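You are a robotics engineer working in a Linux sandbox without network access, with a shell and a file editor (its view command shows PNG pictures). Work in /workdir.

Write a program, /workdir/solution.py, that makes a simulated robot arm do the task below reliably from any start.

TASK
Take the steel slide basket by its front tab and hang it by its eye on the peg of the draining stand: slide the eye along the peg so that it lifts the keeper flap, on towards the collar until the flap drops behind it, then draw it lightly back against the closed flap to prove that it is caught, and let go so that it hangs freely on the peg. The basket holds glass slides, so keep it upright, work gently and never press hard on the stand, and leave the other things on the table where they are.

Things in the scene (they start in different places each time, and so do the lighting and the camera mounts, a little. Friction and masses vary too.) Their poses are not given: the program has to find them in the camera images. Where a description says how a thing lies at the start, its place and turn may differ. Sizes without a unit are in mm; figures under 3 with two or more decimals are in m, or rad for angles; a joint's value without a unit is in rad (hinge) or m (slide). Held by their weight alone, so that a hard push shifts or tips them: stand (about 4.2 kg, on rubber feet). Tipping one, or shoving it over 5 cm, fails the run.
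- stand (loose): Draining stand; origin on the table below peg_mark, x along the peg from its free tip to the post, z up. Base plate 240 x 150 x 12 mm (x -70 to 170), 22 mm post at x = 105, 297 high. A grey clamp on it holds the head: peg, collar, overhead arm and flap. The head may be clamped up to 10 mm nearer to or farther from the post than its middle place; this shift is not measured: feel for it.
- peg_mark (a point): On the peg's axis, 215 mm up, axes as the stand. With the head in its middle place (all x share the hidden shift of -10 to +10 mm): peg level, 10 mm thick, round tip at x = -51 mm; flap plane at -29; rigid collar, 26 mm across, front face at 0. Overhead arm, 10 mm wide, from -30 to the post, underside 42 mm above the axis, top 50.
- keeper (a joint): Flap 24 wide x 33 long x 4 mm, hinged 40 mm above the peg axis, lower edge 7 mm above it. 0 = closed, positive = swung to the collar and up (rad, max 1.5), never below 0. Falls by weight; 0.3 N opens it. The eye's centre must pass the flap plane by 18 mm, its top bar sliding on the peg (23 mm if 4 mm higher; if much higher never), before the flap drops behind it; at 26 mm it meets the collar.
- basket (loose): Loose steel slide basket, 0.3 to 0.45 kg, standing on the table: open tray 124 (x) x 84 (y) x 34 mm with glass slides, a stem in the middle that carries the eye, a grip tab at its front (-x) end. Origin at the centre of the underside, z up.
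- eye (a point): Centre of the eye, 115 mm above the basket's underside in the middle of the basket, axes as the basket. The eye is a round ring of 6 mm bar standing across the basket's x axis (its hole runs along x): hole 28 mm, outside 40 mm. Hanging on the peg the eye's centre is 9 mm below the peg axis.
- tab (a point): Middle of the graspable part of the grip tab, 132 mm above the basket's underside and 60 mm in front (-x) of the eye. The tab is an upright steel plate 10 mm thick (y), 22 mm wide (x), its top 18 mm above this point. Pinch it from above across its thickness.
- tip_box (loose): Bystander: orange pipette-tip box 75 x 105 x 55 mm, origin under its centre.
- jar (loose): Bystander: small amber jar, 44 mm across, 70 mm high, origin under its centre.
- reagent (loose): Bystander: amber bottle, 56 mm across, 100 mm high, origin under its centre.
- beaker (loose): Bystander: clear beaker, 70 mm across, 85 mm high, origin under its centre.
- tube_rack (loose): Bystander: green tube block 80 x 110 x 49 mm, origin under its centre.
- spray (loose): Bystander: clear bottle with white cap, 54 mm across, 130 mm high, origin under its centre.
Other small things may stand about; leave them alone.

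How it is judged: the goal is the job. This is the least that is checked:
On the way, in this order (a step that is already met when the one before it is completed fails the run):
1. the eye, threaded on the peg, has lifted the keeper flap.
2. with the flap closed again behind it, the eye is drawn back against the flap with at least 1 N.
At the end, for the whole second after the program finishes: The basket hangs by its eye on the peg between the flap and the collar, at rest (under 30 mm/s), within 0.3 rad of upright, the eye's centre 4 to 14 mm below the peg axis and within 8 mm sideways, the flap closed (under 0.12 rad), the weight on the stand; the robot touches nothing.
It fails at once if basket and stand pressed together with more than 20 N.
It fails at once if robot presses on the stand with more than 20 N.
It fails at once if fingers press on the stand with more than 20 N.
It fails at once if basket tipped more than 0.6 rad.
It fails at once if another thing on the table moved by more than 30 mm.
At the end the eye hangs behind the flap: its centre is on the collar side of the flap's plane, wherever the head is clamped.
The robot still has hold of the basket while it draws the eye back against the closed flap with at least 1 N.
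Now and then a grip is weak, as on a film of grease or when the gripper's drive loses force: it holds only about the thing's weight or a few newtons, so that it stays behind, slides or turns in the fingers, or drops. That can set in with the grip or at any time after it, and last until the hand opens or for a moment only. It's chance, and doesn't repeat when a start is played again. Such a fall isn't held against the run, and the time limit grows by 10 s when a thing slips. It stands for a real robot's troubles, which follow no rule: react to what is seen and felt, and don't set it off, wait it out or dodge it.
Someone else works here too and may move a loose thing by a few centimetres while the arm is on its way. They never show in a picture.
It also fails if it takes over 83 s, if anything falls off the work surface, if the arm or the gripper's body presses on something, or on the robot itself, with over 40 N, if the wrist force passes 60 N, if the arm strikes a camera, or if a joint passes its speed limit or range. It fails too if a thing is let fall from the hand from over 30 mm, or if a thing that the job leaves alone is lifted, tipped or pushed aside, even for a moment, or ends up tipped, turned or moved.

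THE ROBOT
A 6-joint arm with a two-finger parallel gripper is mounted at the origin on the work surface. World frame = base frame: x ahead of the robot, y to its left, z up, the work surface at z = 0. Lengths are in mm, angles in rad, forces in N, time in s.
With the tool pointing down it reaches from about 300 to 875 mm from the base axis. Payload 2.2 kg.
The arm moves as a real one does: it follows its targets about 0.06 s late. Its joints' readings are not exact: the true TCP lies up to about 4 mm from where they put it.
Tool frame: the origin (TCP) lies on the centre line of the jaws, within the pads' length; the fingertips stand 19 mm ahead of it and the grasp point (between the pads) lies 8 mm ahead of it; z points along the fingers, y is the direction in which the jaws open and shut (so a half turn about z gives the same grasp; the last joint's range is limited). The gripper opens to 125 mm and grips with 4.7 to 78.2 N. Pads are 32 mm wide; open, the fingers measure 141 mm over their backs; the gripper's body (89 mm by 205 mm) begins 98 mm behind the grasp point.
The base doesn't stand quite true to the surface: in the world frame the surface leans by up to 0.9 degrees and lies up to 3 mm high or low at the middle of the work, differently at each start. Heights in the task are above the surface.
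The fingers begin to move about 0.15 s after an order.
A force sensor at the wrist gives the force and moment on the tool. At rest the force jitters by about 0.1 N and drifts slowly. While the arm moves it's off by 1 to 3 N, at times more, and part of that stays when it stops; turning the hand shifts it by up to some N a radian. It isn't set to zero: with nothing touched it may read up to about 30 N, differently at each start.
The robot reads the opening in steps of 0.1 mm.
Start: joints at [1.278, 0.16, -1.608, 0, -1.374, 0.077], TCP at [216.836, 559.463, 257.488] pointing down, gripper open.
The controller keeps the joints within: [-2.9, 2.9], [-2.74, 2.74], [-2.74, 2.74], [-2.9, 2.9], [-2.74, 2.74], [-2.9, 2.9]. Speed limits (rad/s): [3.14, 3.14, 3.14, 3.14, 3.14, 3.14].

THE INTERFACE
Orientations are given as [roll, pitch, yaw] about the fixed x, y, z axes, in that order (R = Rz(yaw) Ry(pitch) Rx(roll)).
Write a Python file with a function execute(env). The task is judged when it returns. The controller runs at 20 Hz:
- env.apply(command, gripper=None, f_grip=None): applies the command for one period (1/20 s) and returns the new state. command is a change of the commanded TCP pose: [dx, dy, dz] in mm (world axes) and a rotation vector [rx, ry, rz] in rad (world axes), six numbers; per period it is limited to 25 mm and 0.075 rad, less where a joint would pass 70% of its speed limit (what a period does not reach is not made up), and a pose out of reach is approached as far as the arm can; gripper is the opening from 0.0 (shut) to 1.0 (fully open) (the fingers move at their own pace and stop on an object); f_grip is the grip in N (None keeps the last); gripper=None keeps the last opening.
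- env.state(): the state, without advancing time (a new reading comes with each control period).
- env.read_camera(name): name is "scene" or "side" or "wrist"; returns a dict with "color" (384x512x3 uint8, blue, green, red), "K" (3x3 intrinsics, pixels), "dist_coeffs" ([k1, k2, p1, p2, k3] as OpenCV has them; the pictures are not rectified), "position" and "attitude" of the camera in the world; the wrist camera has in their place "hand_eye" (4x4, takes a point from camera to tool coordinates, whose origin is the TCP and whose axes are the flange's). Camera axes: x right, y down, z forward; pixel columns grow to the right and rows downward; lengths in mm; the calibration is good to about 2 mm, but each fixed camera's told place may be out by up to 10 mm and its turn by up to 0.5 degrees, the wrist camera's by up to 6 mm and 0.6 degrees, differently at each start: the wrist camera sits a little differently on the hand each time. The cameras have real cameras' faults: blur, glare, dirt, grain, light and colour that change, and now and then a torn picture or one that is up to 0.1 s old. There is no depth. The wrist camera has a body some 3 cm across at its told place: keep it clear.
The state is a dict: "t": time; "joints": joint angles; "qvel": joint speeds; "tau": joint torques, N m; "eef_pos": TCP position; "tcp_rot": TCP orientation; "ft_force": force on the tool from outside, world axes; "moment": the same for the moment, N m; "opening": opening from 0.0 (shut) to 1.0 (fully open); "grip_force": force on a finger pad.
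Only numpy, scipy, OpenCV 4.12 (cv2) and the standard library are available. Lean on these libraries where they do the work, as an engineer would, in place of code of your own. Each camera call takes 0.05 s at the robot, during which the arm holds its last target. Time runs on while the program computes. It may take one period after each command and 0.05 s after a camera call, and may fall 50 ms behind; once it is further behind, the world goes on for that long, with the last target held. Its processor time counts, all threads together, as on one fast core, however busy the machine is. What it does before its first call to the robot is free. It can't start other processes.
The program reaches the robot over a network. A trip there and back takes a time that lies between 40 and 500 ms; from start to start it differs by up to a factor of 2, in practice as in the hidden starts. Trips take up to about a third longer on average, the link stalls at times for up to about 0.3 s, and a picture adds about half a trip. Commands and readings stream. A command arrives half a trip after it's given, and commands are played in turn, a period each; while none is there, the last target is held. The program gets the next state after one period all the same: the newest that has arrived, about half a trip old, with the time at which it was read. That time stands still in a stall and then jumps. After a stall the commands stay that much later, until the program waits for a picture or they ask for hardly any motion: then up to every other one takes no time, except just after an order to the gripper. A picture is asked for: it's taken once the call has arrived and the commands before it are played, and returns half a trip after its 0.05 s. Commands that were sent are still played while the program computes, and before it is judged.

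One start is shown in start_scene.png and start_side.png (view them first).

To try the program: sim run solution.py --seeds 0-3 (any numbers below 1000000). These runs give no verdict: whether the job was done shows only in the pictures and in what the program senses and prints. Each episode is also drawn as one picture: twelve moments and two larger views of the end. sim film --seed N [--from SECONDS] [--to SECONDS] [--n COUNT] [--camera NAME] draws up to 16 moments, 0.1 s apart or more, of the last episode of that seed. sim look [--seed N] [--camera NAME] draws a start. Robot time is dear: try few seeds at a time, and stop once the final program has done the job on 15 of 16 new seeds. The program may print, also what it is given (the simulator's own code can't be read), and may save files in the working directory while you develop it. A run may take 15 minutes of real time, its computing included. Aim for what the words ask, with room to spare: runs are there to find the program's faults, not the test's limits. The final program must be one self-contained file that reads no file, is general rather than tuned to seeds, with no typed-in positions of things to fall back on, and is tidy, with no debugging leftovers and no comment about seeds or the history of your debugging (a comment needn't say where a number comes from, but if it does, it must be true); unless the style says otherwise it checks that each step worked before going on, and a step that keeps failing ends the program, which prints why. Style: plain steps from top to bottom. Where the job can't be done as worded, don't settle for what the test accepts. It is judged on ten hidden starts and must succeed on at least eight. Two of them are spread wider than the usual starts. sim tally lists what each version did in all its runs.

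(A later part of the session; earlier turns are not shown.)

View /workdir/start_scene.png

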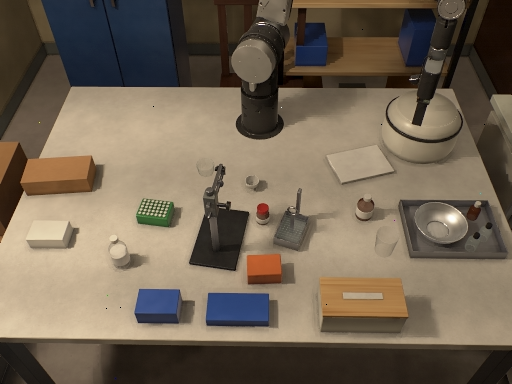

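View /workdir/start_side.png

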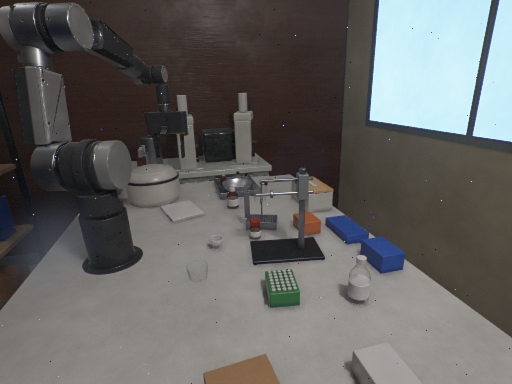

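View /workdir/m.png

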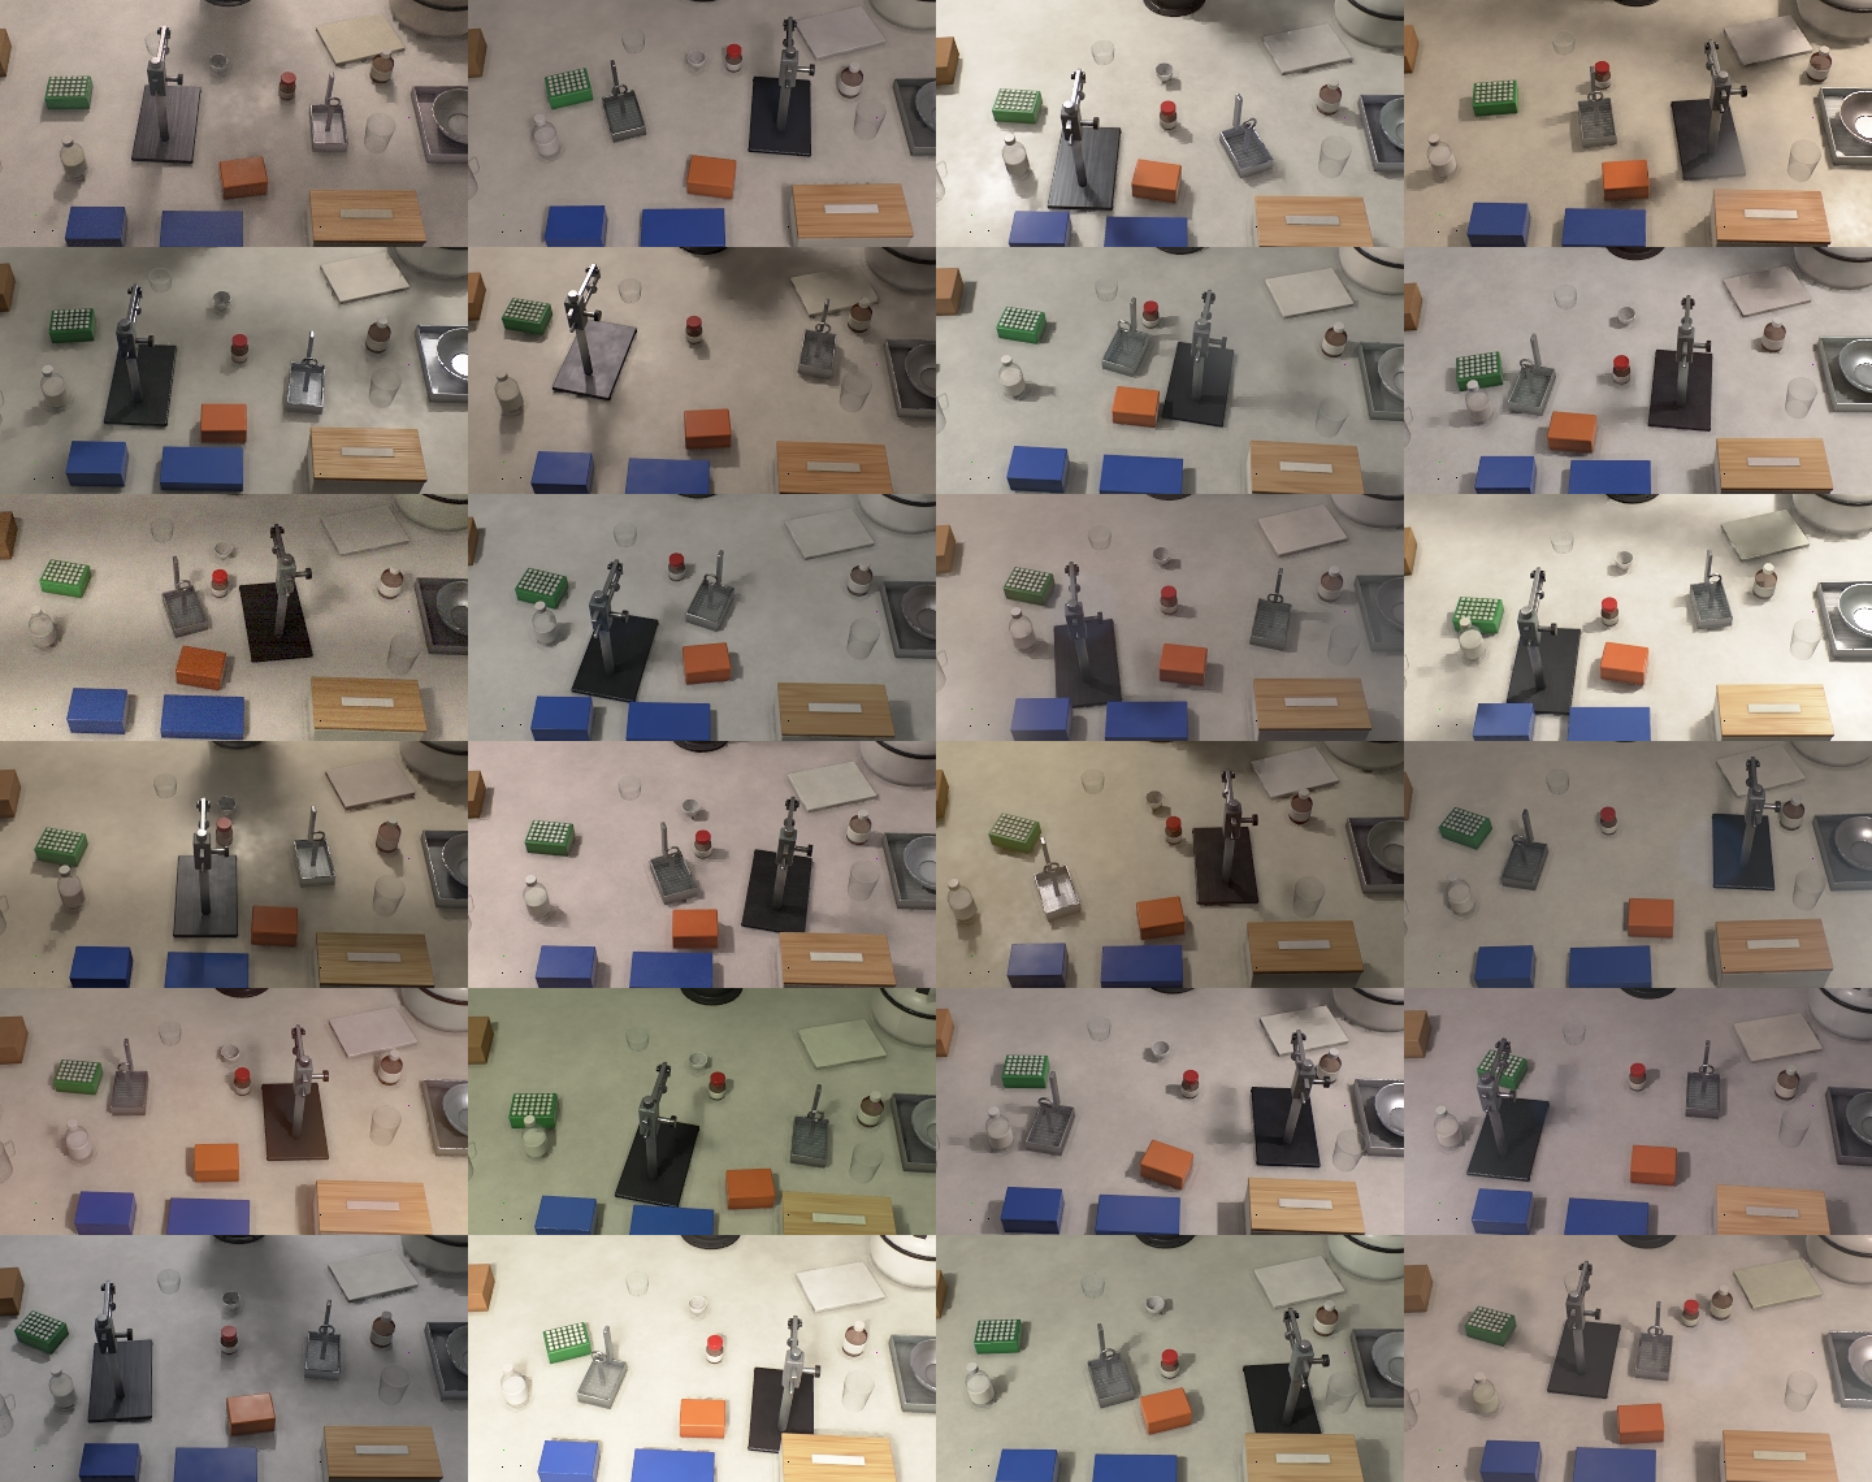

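```bash
cd /workdir; for s in $(seq 1 12); do sim look --seed $s --camera wrist >/dev/null; done; python3 -c "
import cv2,numpy as np
I=[cv2.imread(f'pics/look_{i}.png') for i in range(32,44)]
cv2.imwrite('m.png',np.vstack([np.hstack(I[k:k+4]) for k in range(0,12,4)]))"
```

View /workdir/m.png

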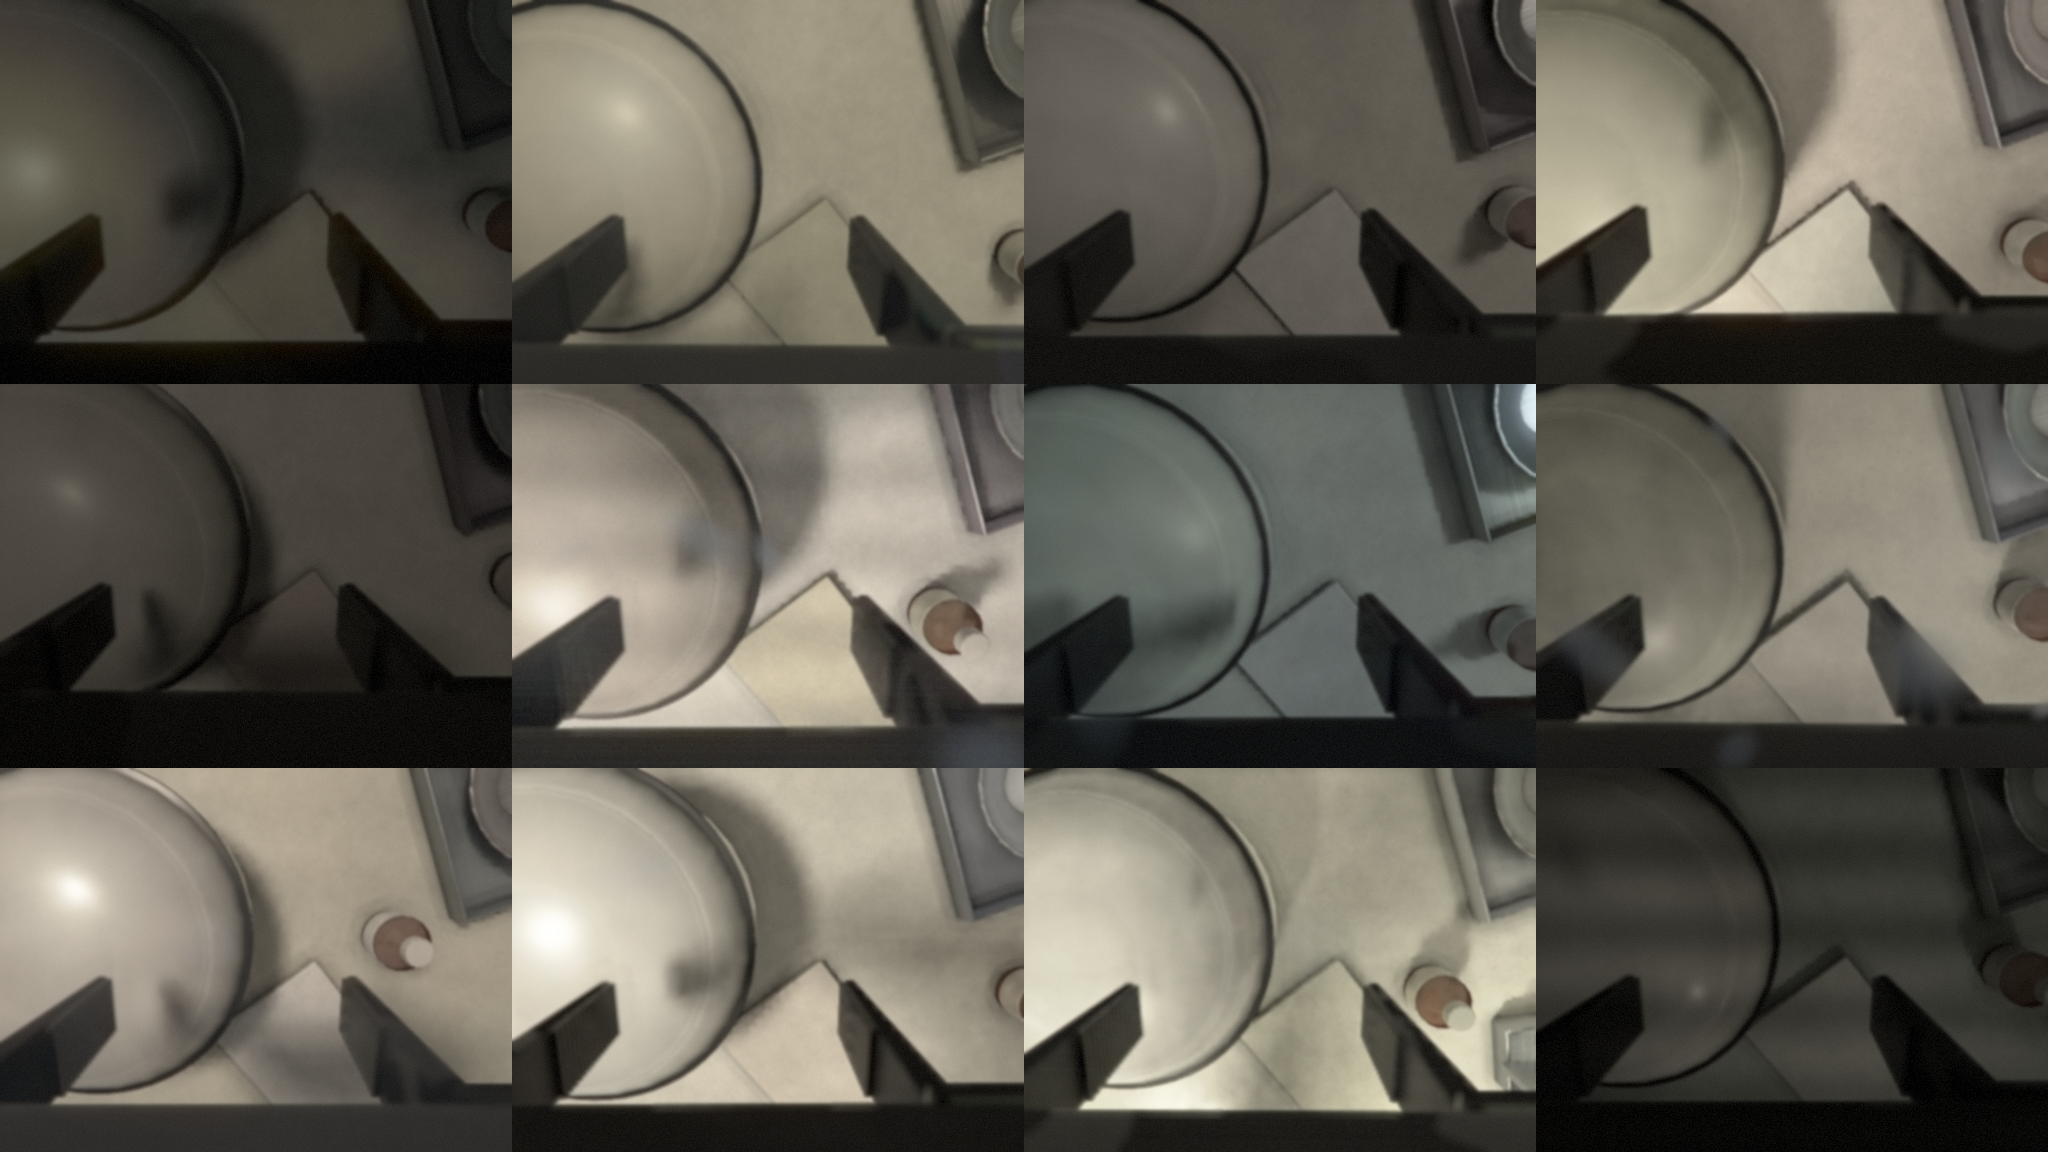

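```bash
cd /workdir; cat > dev/vis0.py <<'E'
import cv2, numpy as np
from scipy.spatial.transform import Rotation as Rot
def pose(xyz=(0,0,0), rpy=(0,0,0)):
    T=np.eye(4); T[:3,:3]=Rot.from_euler('xyz',rpy).as_matrix(); T[:3,3]=xyz; return T
def apply(T,p): return p@T[:3,:3].T+T[:3,3]
inv=np.linalg.inv
def box(x,y,z): return ('box',np.array([x,y,z],float).T)
def rod(a,b,r): return ('rod',np.array([a,b],float),r)
def line(a,b,sp):
    n=max(1,int(round(np.linalg.norm(b-a)/sp))); return a+np.outer((np.arange(n)+.5)/n,b-a)
def outline(model,eye):
    P,T,N,I=[],[],[],[]
    for k,(part,sp) in enumerate(model):
        if part[0]=='box':
            B=part[1]; front=np.array([eye<B[0],eye>B[1]])
            for a in range(3):
                b,c=(a+1)%3,(a+2)%3
                for i in (0,1):
                    for j in (0,1):
                        if front[i,b]==front[j,c]: continue
                        e=B.copy(); e[:,b]=B[i,b]; e[:,c]=B[j,c]
                        p=line(e[0],e[1],sp); t=np.eye(3)[a]; n=np.cross(t,e[0]-eye); n*=np.sign(n@(e[0]-B.mean(0)))/np.linalg.norm(n)
                        P.append(p);T.append(np.tile(t,(len(p),1)));N.append(np.tile(n,(len(p),1)));I.append(np.full(len(p),k))
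        else:
            (a,b),r=part[1:]; t=(b-a)/np.linalg.norm(b-a); n=np.cross(t,a-eye); n/=np.linalg.norm(n)
            for s in(-1,1):
                p=line(a,b,sp)+s*r*n
                P.append(p);T.append(np.tile(t,(len(p),1)));N.append(np.tile(s*n,(len(p),1)));I.append(np.full(len(p),k))
    P,T,N,I=map(np.concatenate,(P,T,N,I))
    keep=np.ones(len(P),bool)
    for k,(part,sp) in enumerate(model):
        B=part[1]
        if part[0]=='rod':
            pad=part[2]*(B[0]==B[1]); B=np.array([B.min(0)-pad,B.max(0)+pad])
        keep&=(I==k)|~hidden(P,eye,B)
    return P[keep],T[keep],N[keep],I[keep]
def hidden(P,eye,B):
    s=(B[:,None]-eye)/(P-eye+1e-9)
    a,b=s.min(0).max(1),s.max(0).min(1)
    return (a<b)&(a<.995)&(b>0)
ring=[np.array([0,17*np.sin(a),115+17*np.cos(a)]) for a in np.linspace(0,2*np.pi,11)]
BASKET=[(box((-62,62),(-42,42),(0,34)),8),(box((-71,-49),(-5,5),(34,150)),10),(rod((0,0,34),(0,0,95),3),15)]
STAND=[(box((-70,170),(-75,75),(0,12)),12),(rod((105,0,12),(105,0,190),11),20),(box((88,122),(-17,17),(190,280)),20),(box((-30,88),(-5,5),(257,265)),12),(rod((-49,0,215),(88,0,215),5),20)]
BINS=12
class View:
    def __init__(s,c,T):
        s.K=c['K'];s.T=T;s.color=cv2.undistort(c['color'],s.K,c['dist_coeffs'])
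        g=cv2.GaussianBlur(s.color.astype(np.float32).mean(2),(0,0),1.0)
        s.L=np.log(g+0.15*np.median(g))
        s.gx=cv2.Sobel(s.L,cv2.CV_32F,1,0)/8; s.gy=cv2.Sobel(s.L,cv2.CV_32F,0,1)/8
    def project(s,p):
        q=apply(inv(s.T),p)@s.K.T; return q[...,:2]/q[...,2:]
    def maps(s,slack):
        mag=np.hypot(s.gx,s.gy); ang=np.arctan2(s.gy,s.gx)
        st=mag/(mag+max(0.015,3*np.median(mag)))
        M=[]
        for b in range(BINS):
            m=st*np.maximum(np.cos(2*(ang-b*np.pi/BINS)),0)**2
            m=cv2.GaussianBlur(cv2.dilate(m,np.ones((slack,slack),np.uint8)),(0,0),.7)
            m[[0,-1]]=0;m[:,[0,-1]]=0
            M.append(m)
        return np.array(M,np.float32)
def search(v,M,model,xy,span,step,yaws):
    g=np.arange(-span,span+1e-6,step); off=np.stack(np.meshgrid(g,g,[0.]),-1).reshape(-1,3)
    A=v.K@inv(v.T)[:3]; o=(off@A[:,:3].T).astype(np.float32)
    out=[]
    for yaw in yaws:
        X=pose((*xy,0),(0,0,yaw)); P,T,N,I=outline(model,apply(inv(X),v.T[:3,3]))
        d=v.project(apply(X,P+T))-v.project(apply(X,P))
        b=np.round((np.arctan2(d[:,1],d[:,0])/np.pi+.5)*BINS).astype(int)%BINS
        q=(apply(X,P)@A[:,:3].T+A[:,3]).astype(np.float32)
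        z=1/(q[:,2]+o[:,2:3])
        u=np.clip((q[:,0]+o[:,0:1])*z+.5,0,511).astype(np.int32);w=np.clip((q[:,1]+o[:,1:2])*z+.5,0,383).astype(np.int32)
        sc=M.ravel()[(b*384+w)*512+u].mean(1)
        k=sc.argmax(); out.append((sc[k],xy[0]+off[k,0],xy[1]+off[k,1],yaw))
    return max(out)
def draw(im,v,model,X,S=1,col=(0,0,255)):
    P,T,N,I=outline(model,apply(inv(X),v.T[:3,3]))
    for p in v.project(apply(X,P)): cv2.circle(im,tuple(int(a) for a in (p+.5)*S),1,col,-1)
E
cat > dev/b.py <<'E'
import sys,pickle,time; sys.path.insert(0,'dev')
from vis0 import *
c=dict(pickle.load(open('data/survey.pkl','rb'))[0][1])
ims=[]
for i in list(range(1,7))+list(range(8,32)):
    c['color']=cv2.imread(f'pics/look_{i}.png'); t=time.process_time()
    v=View(c,pose(c['position'],c['attitude'])); M=v.maps(3)
    im=cv2.resize(v.color,None,fx=1.5,fy=1.5); txt=''
    for m in (STAND,BASKET):
        r=sorted([search(v,M,m,(x,y),100,7,np.arange(-.9,.91,.1)) for x in(520,720) for y in(-300,-100,100,300)],reverse=True)
        draw(im,v,m,pose((*r[0][1:3],0),(0,0,r[0][3])),1.5)
        sec=[a for a in r if np.hypot(a[1]-r[0][1],a[2]-r[0][2])>60][0]
        txt+=f'{np.round(r[0],2).tolist()} 2nd {np.round(sec,2).tolist()} '
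    print(i,txt,round(time.process_time()-t,2))
    ims.append(im[210:460,150:640])
cv2.imwrite('m.png',np.vstack([np.hstack(ims[k:k+4]) for k in range(0,28,4)]))
E
OMP_NUM_THREADS=1 OPENBLAS_NUM_THREADS=1 python3 dev/b.py
```

View /workdir/m.png

```text
1 [0.67, 595.0, -193.0, -0.2] 2nd [0.35, 774.0, 133.0, -0.1] [0.62, 634.0, 214.0, -0.1] 2nd [0.51, 704.0, -239.0, -0.2]  0.8
2 [0.75, 546.0, 119.0, 0.2] 2nd [0.43, 788.0, 112.0, -0.3] [0.65, 602.0, -253.0, -0.1] 2nd [0.5, 655.0, 175.0, 0.1]  0.77
3 [0.7, 567.0, -123.0, -0.2] 2nd [0.37, 595.0, 28.0, -0.2] [0.67, 574.0, 319.0, -0.2] 2nd [0.55, 609.0, -165.0, -0.1]  0.78
4 [0.78, 490.0, 196.0, -0.0] 2nd [0.42, 753.0, 154.0, -0.1] [0.73, 602.0, -130.0, -0.2] 2nd [0.54, 595.0, 228.0, -0.0]  0.84
5 [0.66, 602.0, 270.0, -0.2] 2nd [0.41, 704.0, -281.0, -0.0] [0.73, 588.0, -253.0, -0.4] 2nd [0.56, 620.0, 298.0, -0.1]  0.86
6 [0.73, 518.0, 256.0, -0.1] 2nd [0.42, 620.0, 242.0, -0.1] [0.59, 574.0, -232.0, -0.3] 2nd [0.51, 560.0, 284.0, -0.2]  0.91
8 [0.69, 490.0, -144.0, -0.1] 2nd [0.4, 462.0, 214.0, 0.1] [0.69, 553.0, 256.0, -0.0] 2nd [0.55, 455.0, -172.0, -0.1]  0.82
9 [0.82, 448.0, 228.0, -0.1] 2nd [0.38, 620.0, 200.0, -0.2] [0.81, 525.0, -186.0, 0.3] 2nd [0.66, 462.0, 256.0, -0.1]  0.78
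10 [0.74, 627.0, -186.0, -0.0] 2nd [0.4, 788.0, 140.0, 0.1] [0.67, 616.0, 207.0, 0.4] 2nd [0.57, 616.0, -211.0, -0.1]  0.95
11 [0.72, 525.0, 189.0, 0.1] 2nd [0.43, 725.0, -32.0, -0.0] [0.65, 546.0, -88.0, 0.2] 2nd [0.51, 539.0, 214.0, 0.1]  0.94
12 [0.75, 532.0, -218.0, -0.0] 2nd [0.46, 753.0, 126.0, -0.1] [0.68, 595.0, 196.0, -0.1] 2nd [0.56, 511.0, -239.0, 0.1]  0.91
13 [0.78, 455.0, -253.0, -0.2] 2nd [0.39, 697.0, -281.0, -0.0] [0.66, 476.0, 319.0, -0.2] 2nd [0.54, 567.0, -302.0, -0.2]  0.87
14 [0.72, 518.0, 105.0, -0.2] 2nd [0.46, 497.0, -46.0, -0.1] [0.72, 490.0, -102.0, -0.3] 2nd [0.59, 525.0, 70.0, -0.2]  0.84
15 [0.71, 539.0, 133.0, -0.1] 2nd [0.44, 620.0, 126.0, -0.0] [0.66, 560.0, 105.0, -0.1] 2nd [0.65, 616.0, -239.0, -0.1]  0.89
16 [0.75, 490.0, 112.0, 0.2] 2nd [0.37, 655.0, 133.0, -0.0] [0.66, 532.0, -109.0, 0.4] 2nd [0.56, 588.0, 161.0, -0.0]  0.77
17 [0.8, 616.0, -179.0, -0.2] 2nd [0.41, 567.0, 49.0, -0.0] [0.74, 504.0, 35.0, -0.4] 2nd [0.6, 704.0, -218.0, -0.1]  0.96
18 [0.67, 634.0, -193.0, 0.2] 2nd [0.36, 616.0, 249.0, -0.3] [0.75, 553.0, 277.0, -0.2] 2nd [0.59, 641.0, -225.0, 0.2]  0.89
19 [0.7, 641.0, -200.0, -0.1] 2nd [0.38, 427.0, 284.0, -0.9] [0.69, 497.0, 207.0, 0.2] 2nd [0.55, 648.0, -232.0, -0.0]  0.76
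20 [0.72, 581.0, -53.0, -0.0] 2nd [0.41, 574.0, 7.0, 0.1] [0.68, 532.0, 221.0, 0.1] 2nd [0.64, 602.0, -81.0, -0.0]  0.78
21 [0.72, 553.0, 221.0, -0.2] 2nd [0.49, 620.0, 207.0, -0.2] [0.71, 588.0, -53.0, 0.4] 2nd [0.68, 581.0, 242.0, -0.1]  0.75
22 [0.74, 483.0, 154.0, -0.0] 2nd [0.4, 746.0, 133.0, -0.0] [0.65, 641.0, -260.0, 0.4] 2nd [0.6, 518.0, 189.0, -0.1]  0.74
23 [0.8, 434.0, 291.0, -0.1] 2nd [0.4, 718.0, -267.0, -0.1] [0.79, 553.0, -267.0, -0.1] 2nd [0.56, 539.0, 319.0, -0.1]  0.74
24 [0.77, 511.0, 168.0, -0.0] 2nd [0.38, 620.0, 175.0, -0.0] [0.71, 497.0, -253.0, 0.1] 2nd [0.55, 511.0, 161.0, -0.2]  0.71
25 [0.8, 634.0, -74.0, -0.2] 2nd [0.41, 648.0, 21.0, -0.2] [0.73, 627.0, 284.0, -0.1] 2nd [0.62, 641.0, -102.0, -0.2]  0.79
26 [0.8, 518.0, 305.0, -0.0] 2nd [0.46, 690.0, 298.0, -0.1] [0.68, 609.0, -281.0, -0.2] 2nd [0.57, 539.0, 340.0, 0.1]  0.88
27 [0.77, 574.0, -295.0, -0.1] 2nd [0.35, 774.0, -179.0, -0.1] [0.74, 490.0, 182.0, -0.1] 2nd [0.55, 676.0, -330.0, -0.0]  0.86
28 [0.71, 567.0, -267.0, 0.1] 2nd [0.38, 802.0, -193.0, 0.1] [0.69, 532.0, 242.0, -0.1] 2nd [0.6, 546.0, -288.0, 0.1]  0.88
29 [0.77, 634.0, 221.0, -0.1] 2nd [0.36, 620.0, -260.0, -0.1] [0.77, 627.0, -225.0, -0.2] 2nd [0.68, 683.0, 249.0, -0.1]  0.69
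30 [0.7, 609.0, 284.0, 0.1] 2nd [0.38, 641.0, -130.0, -0.0] [0.72, 620.0, -130.0, 0.3] 2nd [0.57, 683.0, 326.0, -0.0]  0.69
31 [0.79, 490.0, -116.0, -0.1] 2nd [0.45, 504.0, 35.0, -0.1] [0.73, 539.0, 56.0, -0.1] 2nd [0.57, 525.0, -158.0, 0.1]  0.68
```

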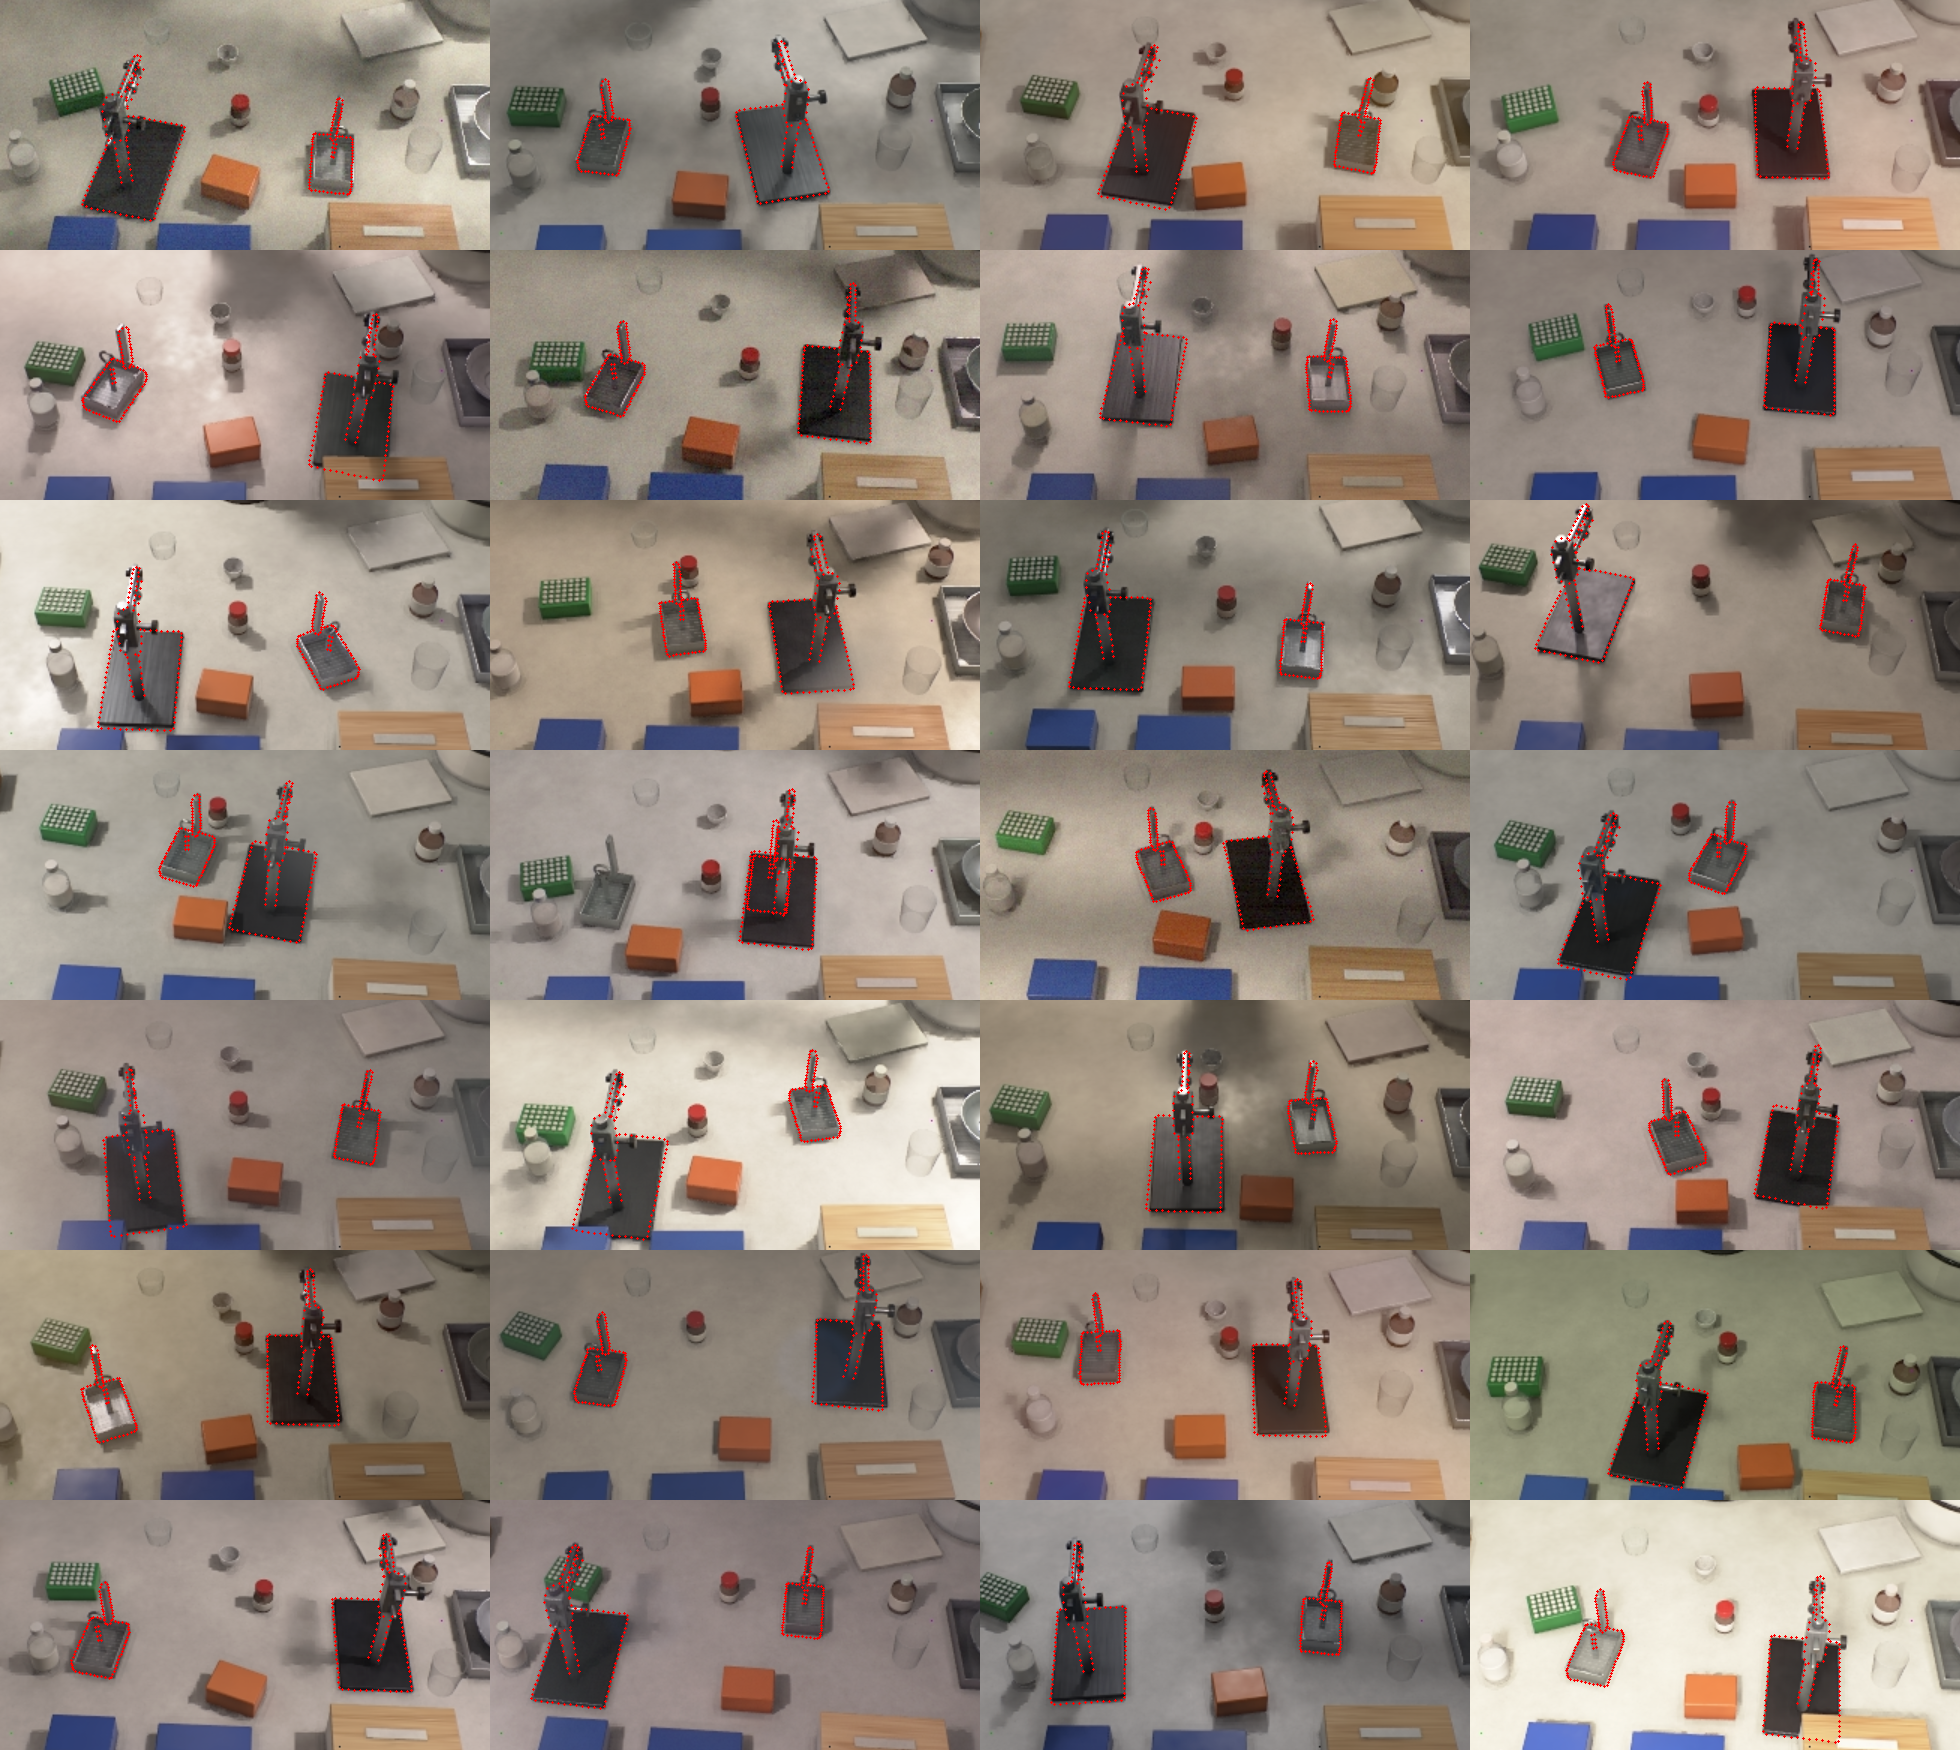

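```bash
cd /workdir; cat dev/vis0.py > dev/survey2.py; cat >> dev/survey2.py <<'E'
import pickle,time
def execute(env):
    np.set_printoptions(precision=3,suppress=True)
    D=[]
    def shot(n,tag=''):
        c=env.read_camera(n); s=env.apply(np.zeros(6)); D.append((n,c,s,tag))
        return View(c,pose(c['position'],c['attitude']) if n!='wrist' else pose(s['eef_pos'],s['tcp_rot'])@c['hand_eye'])
    v=shot('scene'); M=v.maps(3); R=[]
    for m in (STAND,BASKET):
        r=sorted([search(v,M,m,(x,y),100,7,np.arange(-.7,.71,.1)) for x in(520,720) for y in(-300,-100,100,300)],reverse=True)
        if R: r=[a for a in r if np.hypot(a[1]-R[0][1]-50,a[2]-R[0][2])>120]
        R.append(r[0])
    print(R)
    S,B=[pose((*r[1:3],0),(0,0,r[3])) for r in R]
    for i in range(3): s=env.apply(np.zeros(6))
    C=pose(s['eef_pos'],s['tcp_rot']); print(s['t'],C[:3,3])
    def move(G,T,w=8):
        nonlocal C
        n=int(T*20); dp=G[:3,3]-C[:3,3]; dr=Rot.from_matrix(G[:3,:3]@C[:3,:3].T).as_rotvec()
        u=np.linspace(0,1,n+1); u=np.diff(u*u*(3-2*u))
        for a in u: env.apply(np.r_[dp*a,dr*a])
        C=G
        for i in range(w): st=env.apply(np.zeros(6))
        print(st['t'],np.array(st['eef_pos'])-G[:3,3],np.array(st['joints']),np.array(st['ft_force']),st['moment'],st['opening'],st['grip_force'])
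    dn=lambda x,y,z,p=0,r=0:pose((x,y,z),(np.pi+r,p,0))
    G=C.copy();G[2,3]=350;move(G,.6,0)
    move(S@dn(20,65,345),2.5);shot('wrist','s')
    move(S@dn(20,-30,345),1);shot('wrist','s')
    move(S@dn(-40,-110,345,0,.4),1.3);shot('wrist','s')
    move(S@dn(-90,18,290,-.4),1.5);shot('wrist','s')
    move(S@dn(-90,18,345),1,0)
    move(B@dn(-30,-50,345),2);v=shot('wrist','b')
    r=search(v,v.maps(3),BASKET,B[:2,3],45,3,R[1][3]+np.arange(-.2,.21,.04));print(r);B=pose((*r[1:3],0),(0,0,r[3]))
    move(B@dn(-65,0,200),1.3);v=shot('wrist','b')
    r=search(v,v.maps(1),BASKET,B[:2,3],10,1,r[3]+np.arange(-.06,.061,.015));print(r);B=pose((*r[1:3],0),(0,0,r[3]))
    move(B@dn(-63,0,140),1);shot('wrist','b')
    for i in range(36):
        st=env.apply(np.zeros(6),0,70)
        if i%2==0:print(st['t'],round(st['opening']*125,1),st['grip_force'],st['ft_force'])
    shot('wrist','g')
    move(B@dn(-63,0,320),2);shot('wrist','h');shot('side')
    move(S@dn(-100,120*np.sign(B[1,3]-S[1,3]),320),2);shot('wrist','h')
    move(S@dn(-170,0,320),2);shot('wrist','h')
    move(S@dn(-150,0,250),1);shot('wrist','h');shot('side');shot('scene')
    pickle.dump((D,S,B),open(f'data/s2_{int(R[0][1])}_{int(R[0][2])}.pkl','wb'))
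E
sim run dev/survey2.py --seeds 3-4; ls data
```

```text
seed 3: stopped at 1.43 s: the program stopped with an error, or used up its computing time (1.43 s, 0.47 s of it while the program computed)
  peaks (forces smoothed over 0.04 s; joint_speed as a share of its limit): {'wrist_N': 2.98, 'joint_speed': 0.14}
  printed:
    Traceback (most recent call last):
      File "/workdir/dev/survey2.py", line 105, in execute
        G=C.copy();G[2,3]=350;move(G,.6,0)
                              ~~~~^^^^^^^^
      File "/workdir/dev/survey2.py", line 103, in move
        print(st['t'],np.array(st['eef_pos'])-G[:3,3],np.array(st['joints']),np.array(st['ft_force']),st['moment'],st['opening'],st['grip_force'])
              ^^
    UnboundLocalError: cannot access local variable 'st' where it is not associated with a value
    [(np.float32(0.7833438), np.float64(525.0), np.float64(168.0), np.float64(-1.1102230246251565e-16)), (np.float32(0.7432003), np.float64(634.0), np.float64(-151.0), np.float64(-0.30000000000000004))]
    0.8 [214.704 554.935 251.869]
seed 4: stopped at 1.37 s: the program stopped with an error, or used up its computing time (1.37 s, 0.44 s of it while the program computed)
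  peaks (forces smoothed over 0.04 s; joint_speed as a share of its limit): {'wrist_N': 3.0, 'joint_speed': 0.14}
  printed:
    Traceback (most recent call last):
      File "/workdir/dev/survey2.py", line 105, in execute
        G=C.copy();G[2,3]=350;move(G,.6,0)
                              ~~~~^^^^^^^^
      File "/workdir/dev/survey2.py", line 103, in move
        print(st['t'],np.array(st['eef_pos'])-G[:3,3],np.array(st['joints']),np.array(st['ft_force']),st['moment'],st['opening'],st['grip_force'])
              ^^
    UnboundLocalError: cannot access local variable 'st' where it is not associated with a value
    [(np.float32(0.6546031), np.float64(595.0), np.float64(277.0), np.float64(-0.20000000000000007)), (np.float32(0.7313442), np.float64(553.0), np.float64(-253.0), np.float64(-0.4))]
    0.75 [214.475 554.986 251.837]
seed 3 drawn, picture: /workdir/pics/film_3_3.png
seed 4 drawn, picture: /workdir/pics/film_3_4.png
2 run
survey.pkl
```

```bash
cd /workdir; python3 - <<'E'
s=open('dev/survey2.py').read()
s=s.replace("for a in u: env.apply(np.r_[dp*a,dr*a])","for a in u: st=env.apply(np.r_[dp*a,dr*a])")
s=s.replace("    for i in range(3): s=env.apply(np.zeros(6))\n","    for i in range(20): s=env.apply(np.zeros(6)); print(s['t'],s['eef_pos'])\n")
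s=s.replace("move(G,.6,0)\n","move(G,.6,16); s=env.state(); C=pose(s['eef_pos'],s['tcp_rot'])\n")
open('dev/survey2.py','w').write(s)
E
sim run dev/survey2.py --seeds 3-4; ls data
```

```text
seed 3: ran (32.57 s, 0.49 s of it while the program computed)
  peaks (forces smoothed over 0.04 s; joint_speed as a share of its limit): {'wrist_N': 16.11, 'joint_speed': 0.46}; upsets: ['basket was moved 25 mm at 16.1 s']
  printed:
    [(np.float32(0.7833438), np.float64(525.0), np.float64(168.0), np.float64(-1.1102230246251565e-16)), (np.float32(0.7432003), np.float64(634.0), np.float64(-151.0), np.float64(-0.30000000000000004))]
    0.7167 [214.713 554.938 251.876]
    0.7667 [214.704 554.935 251.867]
    0.8167 [214.705 554.932 251.863]
    0.8667 [214.71  554.936 251.868]
    0.9167 [214.709 554.938 251.872]
    0.9667 [214.704 554.935 251.865]
    1.0167 [214.709 554.935 251.866]
    1.0667 [214.708 554.937 251.874]
    1.1083 [214.708 554.936 251.875]
    1.1583 [214.706 554.939 251.872]
    1.2167 [214.705 554.935 251.868]
    1.2667 [214.711 554.937 251.876]
    1.3167 [214.712 554.937 251.873]
    1.3667 [214.705 554.936 251.87 ]
    1.4083 [214.706 554.938 251.867]
    1.4667 [214.705 554.934 251.871]
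    1.5167 [214.712 554.942 251.874]
    1.5667 [214.706 554.936 251.871]
    1.6083 [214.708 554.935 251.872]
    1.6667 [214.706 554.94  251.874]
    1.6667 [214.706 554.94  251.874]
    3.0667 [2.065 4.146 5.041] [ 1.278  0.134 -1.456  0.    -1.552  0.077] [ 4.617 -0.279  0.285] [-0.029 -0.059 -0.049] 1.0001599488163784 0.0
    5.9667 [0.123 0.308 0.495] [ 0.483  0.116 -1.493 -0.001 -1.531  0.482] [4.654 0.205 0.228] [-0.014 -0.046 -0.   ] 1.0001599488163784 0.0
    7.5833 [0.18  0.104 0.63 ] [ 0.33   0.04  -1.574 -0.    -1.527  0.33 ] [ 4.781 -0.473 -0.052] [-0.035 -0.062  0.015] 1.0001599488163784 0.0
    9.525 [ 0.147 -0.028  0.952] [-0.095 -0.13  -1.747  0.398 -1.562 -0.106] [ 4.695 -0.691  0.223] [-0.647 -0.055 -0.017] 1.0001599488163784 0.0
    11.6583 [-0.674  0.497  0.439] [ 0.701 -0.521 -2.224 -0.279 -1.141  0.779] [ 4.732 -0.682  0.114] [-0.07   0.573 -0.003] 1.0001599488163784 0.0
    12.9 [ 3.055  0.027 -3.177] [ 0.508 -0.194 -1.803 -0.013 -1.513  0.511] [5.934 0.072 0.193] [-0.029 -0.071  0.009] 1.0001599488163784 0.0
    15.3 [-0.126  0.588  0.16 ] [-0.236  0.185 -1.418  0.    -1.539  0.063] [ 4.69  -0.251  0.325] [-0.008 -0.072  0.024] 1.0001599488163784 0.0
    (np.float32(0.66502213), np.float64(616.0), np.float64(-145.0), np.float64(-0.30000000000000004))
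    17.2167 [0.236 0.35  0.801] [-0.141  0.117 -1.763 -0.    -1.26   0.158] [ 4.896 -0.309  0.511] [-0.031 -0.057  0.004] 1.0001599488163784 0.0
    (np.float32(0.30821913), np.float64(607.0), np.float64(-135.0), np.float64(-0.36000000000000004))
    18.8333 [0.194 0.34  0.552] [-0.12   0.152 -1.843 -0.001 -1.145  0.24 ] [ 5.236 -0.389  0.304] [-0.024 -0.057  0.028] 1.0001599488163784 0.0
    19.0917 125.0 0.0 [ 4.672 -0.402  0.087]
    19.1917 125.0 0.0 [ 4.592 -0.286  0.164]
    19.2917 123.1 0.0 [ 4.66  -0.555  0.027]
    19.3917 101.6 0.0 [ 4.845 -0.521  0.129]
    19.4917 74.9 0.0 [ 4.574 -0.509  0.335]
    19.5917 47.3 0.0 [ 4.961 -0.375  0.391]
    19.6917 19.8 0.0 [ 4.839 -0.433  0.27 ]
    19.7917 9.7 69.88930106163025 [ 4.517 -0.365 -0.591]
    19.8833 9.7 69.8946475982666 [ 5.344 -0.607 -1.99 ]
    19.9833 9.7 69.85942840576172 [ 4.516  0.412 -1.073]
    20.0917 9.7 69.85821962356567 [ 4.544  0.816 -0.669]
    20.1917 9.7 69.85735416412354 [ 4.716  0.497 -0.922]
    20.2833 9.7 69.86045479774475 [ 5.074  0.487 -1.219]
    20.3917 9.7 69.86069798469543 [ 4.865  0.33  -1.214]
    20.4833 9.7 69.85903143882751 [ 4.673  0.486 -1.158]
    20.5917 9.7 69.85991477966309 [ 5.042  0.509 -1.313]
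    20.6917 9.7 69.85957145690918 [ 4.962  0.506 -1.271]
    20.7917 9.7 69.85982179641724 [ 4.863  0.443 -1.275]
    23.4583 [-0.042  0.492  0.422] [-0.12   0.037 -1.623 -0.    -1.481  0.24 ] [ 4.904 -0.154 -3.022] [0.036 0.126 0.007] 0.0779750479846449 69.86909866333008
    26.3 [0.054 0.471 0.584] [ 0.221 -0.298 -1.925 -0.    -1.513  0.221] [ 4.73   0.105 -3.11 ] [0.    0.135 0.013] 0.0779750479846449 69.86894488334656
    28.9167 [-0.624 -0.986 -0.613] [ 0.56  -0.391 -1.998 -0.003 -1.538  0.562] [  8.217  -4.416 -10.755] [-1.423 -0.217 -0.474] 0.0779750479846449 70.04356026649475
    30.525 [0.192 0.368 0.44 ] [ 0.534 -0.32  -2.072 -0.001 -1.388  0.534] [ 5.105 -0.24  -2.921] [-0.016  0.051 -0.001] 0.0779750479846449 69.99338507652283
seed 4: ran (32.0 s, 0.44 s of it while the program computed)
  peaks (forces smoothed over 0.04 s; joint_speed as a share of its limit): {'wrist_N': 14.51, 'joint_speed': 0.29}
  printed:
    [(np.float32(0.6546031), np.float64(595.0), np.float64(277.0), np.float64(-0.20000000000000007)), (np.float32(0.7313442), np.float64(553.0), np.float64(-253.0), np.float64(-0.4))]
    0.65 [214.468 554.978 251.824]
    0.7 [214.48  554.982 251.833]
    0.75 [214.475 554.986 251.837]
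    0.8 [214.465 554.978 251.825]
    0.85 [214.477 554.976 251.822]
    0.9 [214.479 554.979 251.829]
    0.95 [214.473 554.982 251.83 ]
    1.0 [214.471 554.98  251.827]
    1.05 [214.474 554.977 251.827]
    1.1 [214.476 554.982 251.828]
    1.1417 [214.472 554.983 251.833]
    1.2 [214.471 554.977 251.823]
    1.25 [214.472 554.976 251.827]
    1.3 [214.476 554.982 251.833]
    1.35 [214.475 554.98  251.829]
    1.3917 [214.478 554.98  251.829]
    1.45 [214.476 554.975 251.824]
    1.5 [214.476 554.98  251.827]
    1.55 [214.476 554.979 251.832]
    1.6 [214.474 554.98  251.832]
    1.6 [214.474 554.98  251.832]
    3.0 [2.145 4.154 5.076] [ 1.278  0.134 -1.456  0.    -1.552  0.077] [-11.458  -0.754  -3.574] [ 0.     0.359 -0.128] 1.0001599488163784 0.0
    5.9 [0.026 0.698 0.53 ] [ 0.558  0.425 -1.124 -0.001 -1.593  0.758] [-11.614  -0.306  -3.19 ] [ 0.004  0.335 -0.052] 1.0001599488163784 0.0
    7.4917 [0.322 0.102 0.743] [ 0.451  0.274 -1.312 -0.001 -1.554  0.652] [-11.34   -0.245  -3.774] [ 0.     0.321 -0.062] 1.0001599488163784 0.0
    9.375 [ 0.199 -0.155  0.47 ] [ 0.15  -0.095 -1.718  0.38  -1.387  0.305] [-11.273  -0.602  -3.022] [-0.698  0.454  0.088] 1.0001599488163784 0.0
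    11.4583 [-0.305  0.702  0.344] [ 0.833 -0.085 -1.895 -0.376 -1.145  1.157] [-11.335  -0.348  -3.45 ] [ 0.102  0.968 -0.094] 1.0001599488163784 0.0
    12.65 [ 2.806 -0.565 -1.834] [ 0.632  0.124 -1.491 -0.015 -1.515  0.836] [-10.322  -0.255  -2.925] [-0.03   0.311 -0.051] 1.0001599488163784 0.0
    15.05 [-0.03   0.565  0.827] [-0.437  0.087 -1.524  0.    -1.529 -0.037] [-11.241  -0.89   -3.611] [-0.041  0.321 -0.018] 1.0001599488163784 0.0
    (np.float32(0.657969), np.float64(565.0), np.float64(-250.0), np.float64(-0.44))
    16.9417 [0.212 0.303 0.496] [-0.33   0.081 -1.803 -0.    -1.257  0.11 ] [-11.457  -0.476  -3.352] [-0.043  0.327 -0.008] 1.0001599488163784 0.0
    (np.float32(0.5426158), np.float64(567.0), np.float64(-247.0), np.float64(-0.38))
    18.5417 [0.359 0.327 0.526] [-0.331  0.143 -1.853 -0.    -1.144  0.049] [-11.137  -0.263  -3.09 ] [-0.038  0.283 -0.022] 1.0001599488163784 0.0
    18.7833 125.0 0.0 [-11.487  -0.647  -3.781]
    18.8833 125.0 0.0 [-11.523  -0.614  -3.287]
    18.9833 119.0 0.0 [-11.341  -0.747  -3.489]
    19.0833 95.1 0.0 [-11.091  -0.791  -3.317]
    19.1833 68.0 0.0 [-11.551  -0.281  -3.65 ]
    19.2833 40.4 0.0 [-11.31   -0.65   -3.526]
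    19.3833 12.9 0.0 [-11.39   -0.622  -3.421]
    19.4833 9.6 69.78137969970703 [-10.675  -0.19   -5.415]
    19.5833 9.6 69.79078888893127 [-11.399  -0.118  -4.063]
    19.6833 9.6 69.79334592819214 [-11.412  -0.403  -4.295]
    19.7833 9.6 69.78838920593262 [-11.524   0.105  -4.26 ]
    19.8833 9.6 69.78643298149109 [-11.261  -0.21   -4.208]
    19.9833 9.6 69.78763818740845 [-11.295   0.115  -4.343]
    20.0833 9.6 69.78848218917847 [-11.304  -0.01   -4.437]
    20.1833 9.6 69.78921890258789 [-11.401  -0.056  -4.12 ]
    20.2833 9.6 69.78835344314575 [-11.24    0.031  -4.173]
    20.3833 9.6 69.78809237480164 [-11.234   0.098  -4.575]
    20.4833 9.6 69.788339138031 [-11.248  -0.227  -4.242]
    23.125 [0.032 0.293 0.399] [-0.331  0.028 -1.633 -0.    -1.481  0.049] [-11.343  -0.281  -7.2  ] [ 0.055  0.565 -0.026] 0.07693538067818297 69.7952127456665
    25.9083 [-0.2    0.686  0.637] [ 0.455 -0.096 -1.753 -0.    -1.484  0.654] [-11.412  -0.187  -6.749] [ 0.057  0.556 -0.042] 0.07693538067818297 69.79603886604309
    28.5 [0.475 0.728 0.748] [ 0.716 -0.037 -1.696 -0.001 -1.48   0.915] [-11.106  -0.703  -6.991] [ 0.015  0.518 -0.065] 0.07693538067818297 69.8382031917572
    30.0917 [0.418 0.346 0.507] [ 0.686  0.025 -1.766 -0.001 -1.35   0.886] [-11.111  -0.736  -6.501] [ 0.027  0.486 -0.053] 0.07693538067818297 69.83863592147827
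seed 3 drawn, picture: /workdir/pics/film_5_3.png
seed 4 drawn, picture: /workdir/pics/film_5_4.png
2 run
s2_525_168.pkl
s2_595_277.pkl
survey.pkl
```

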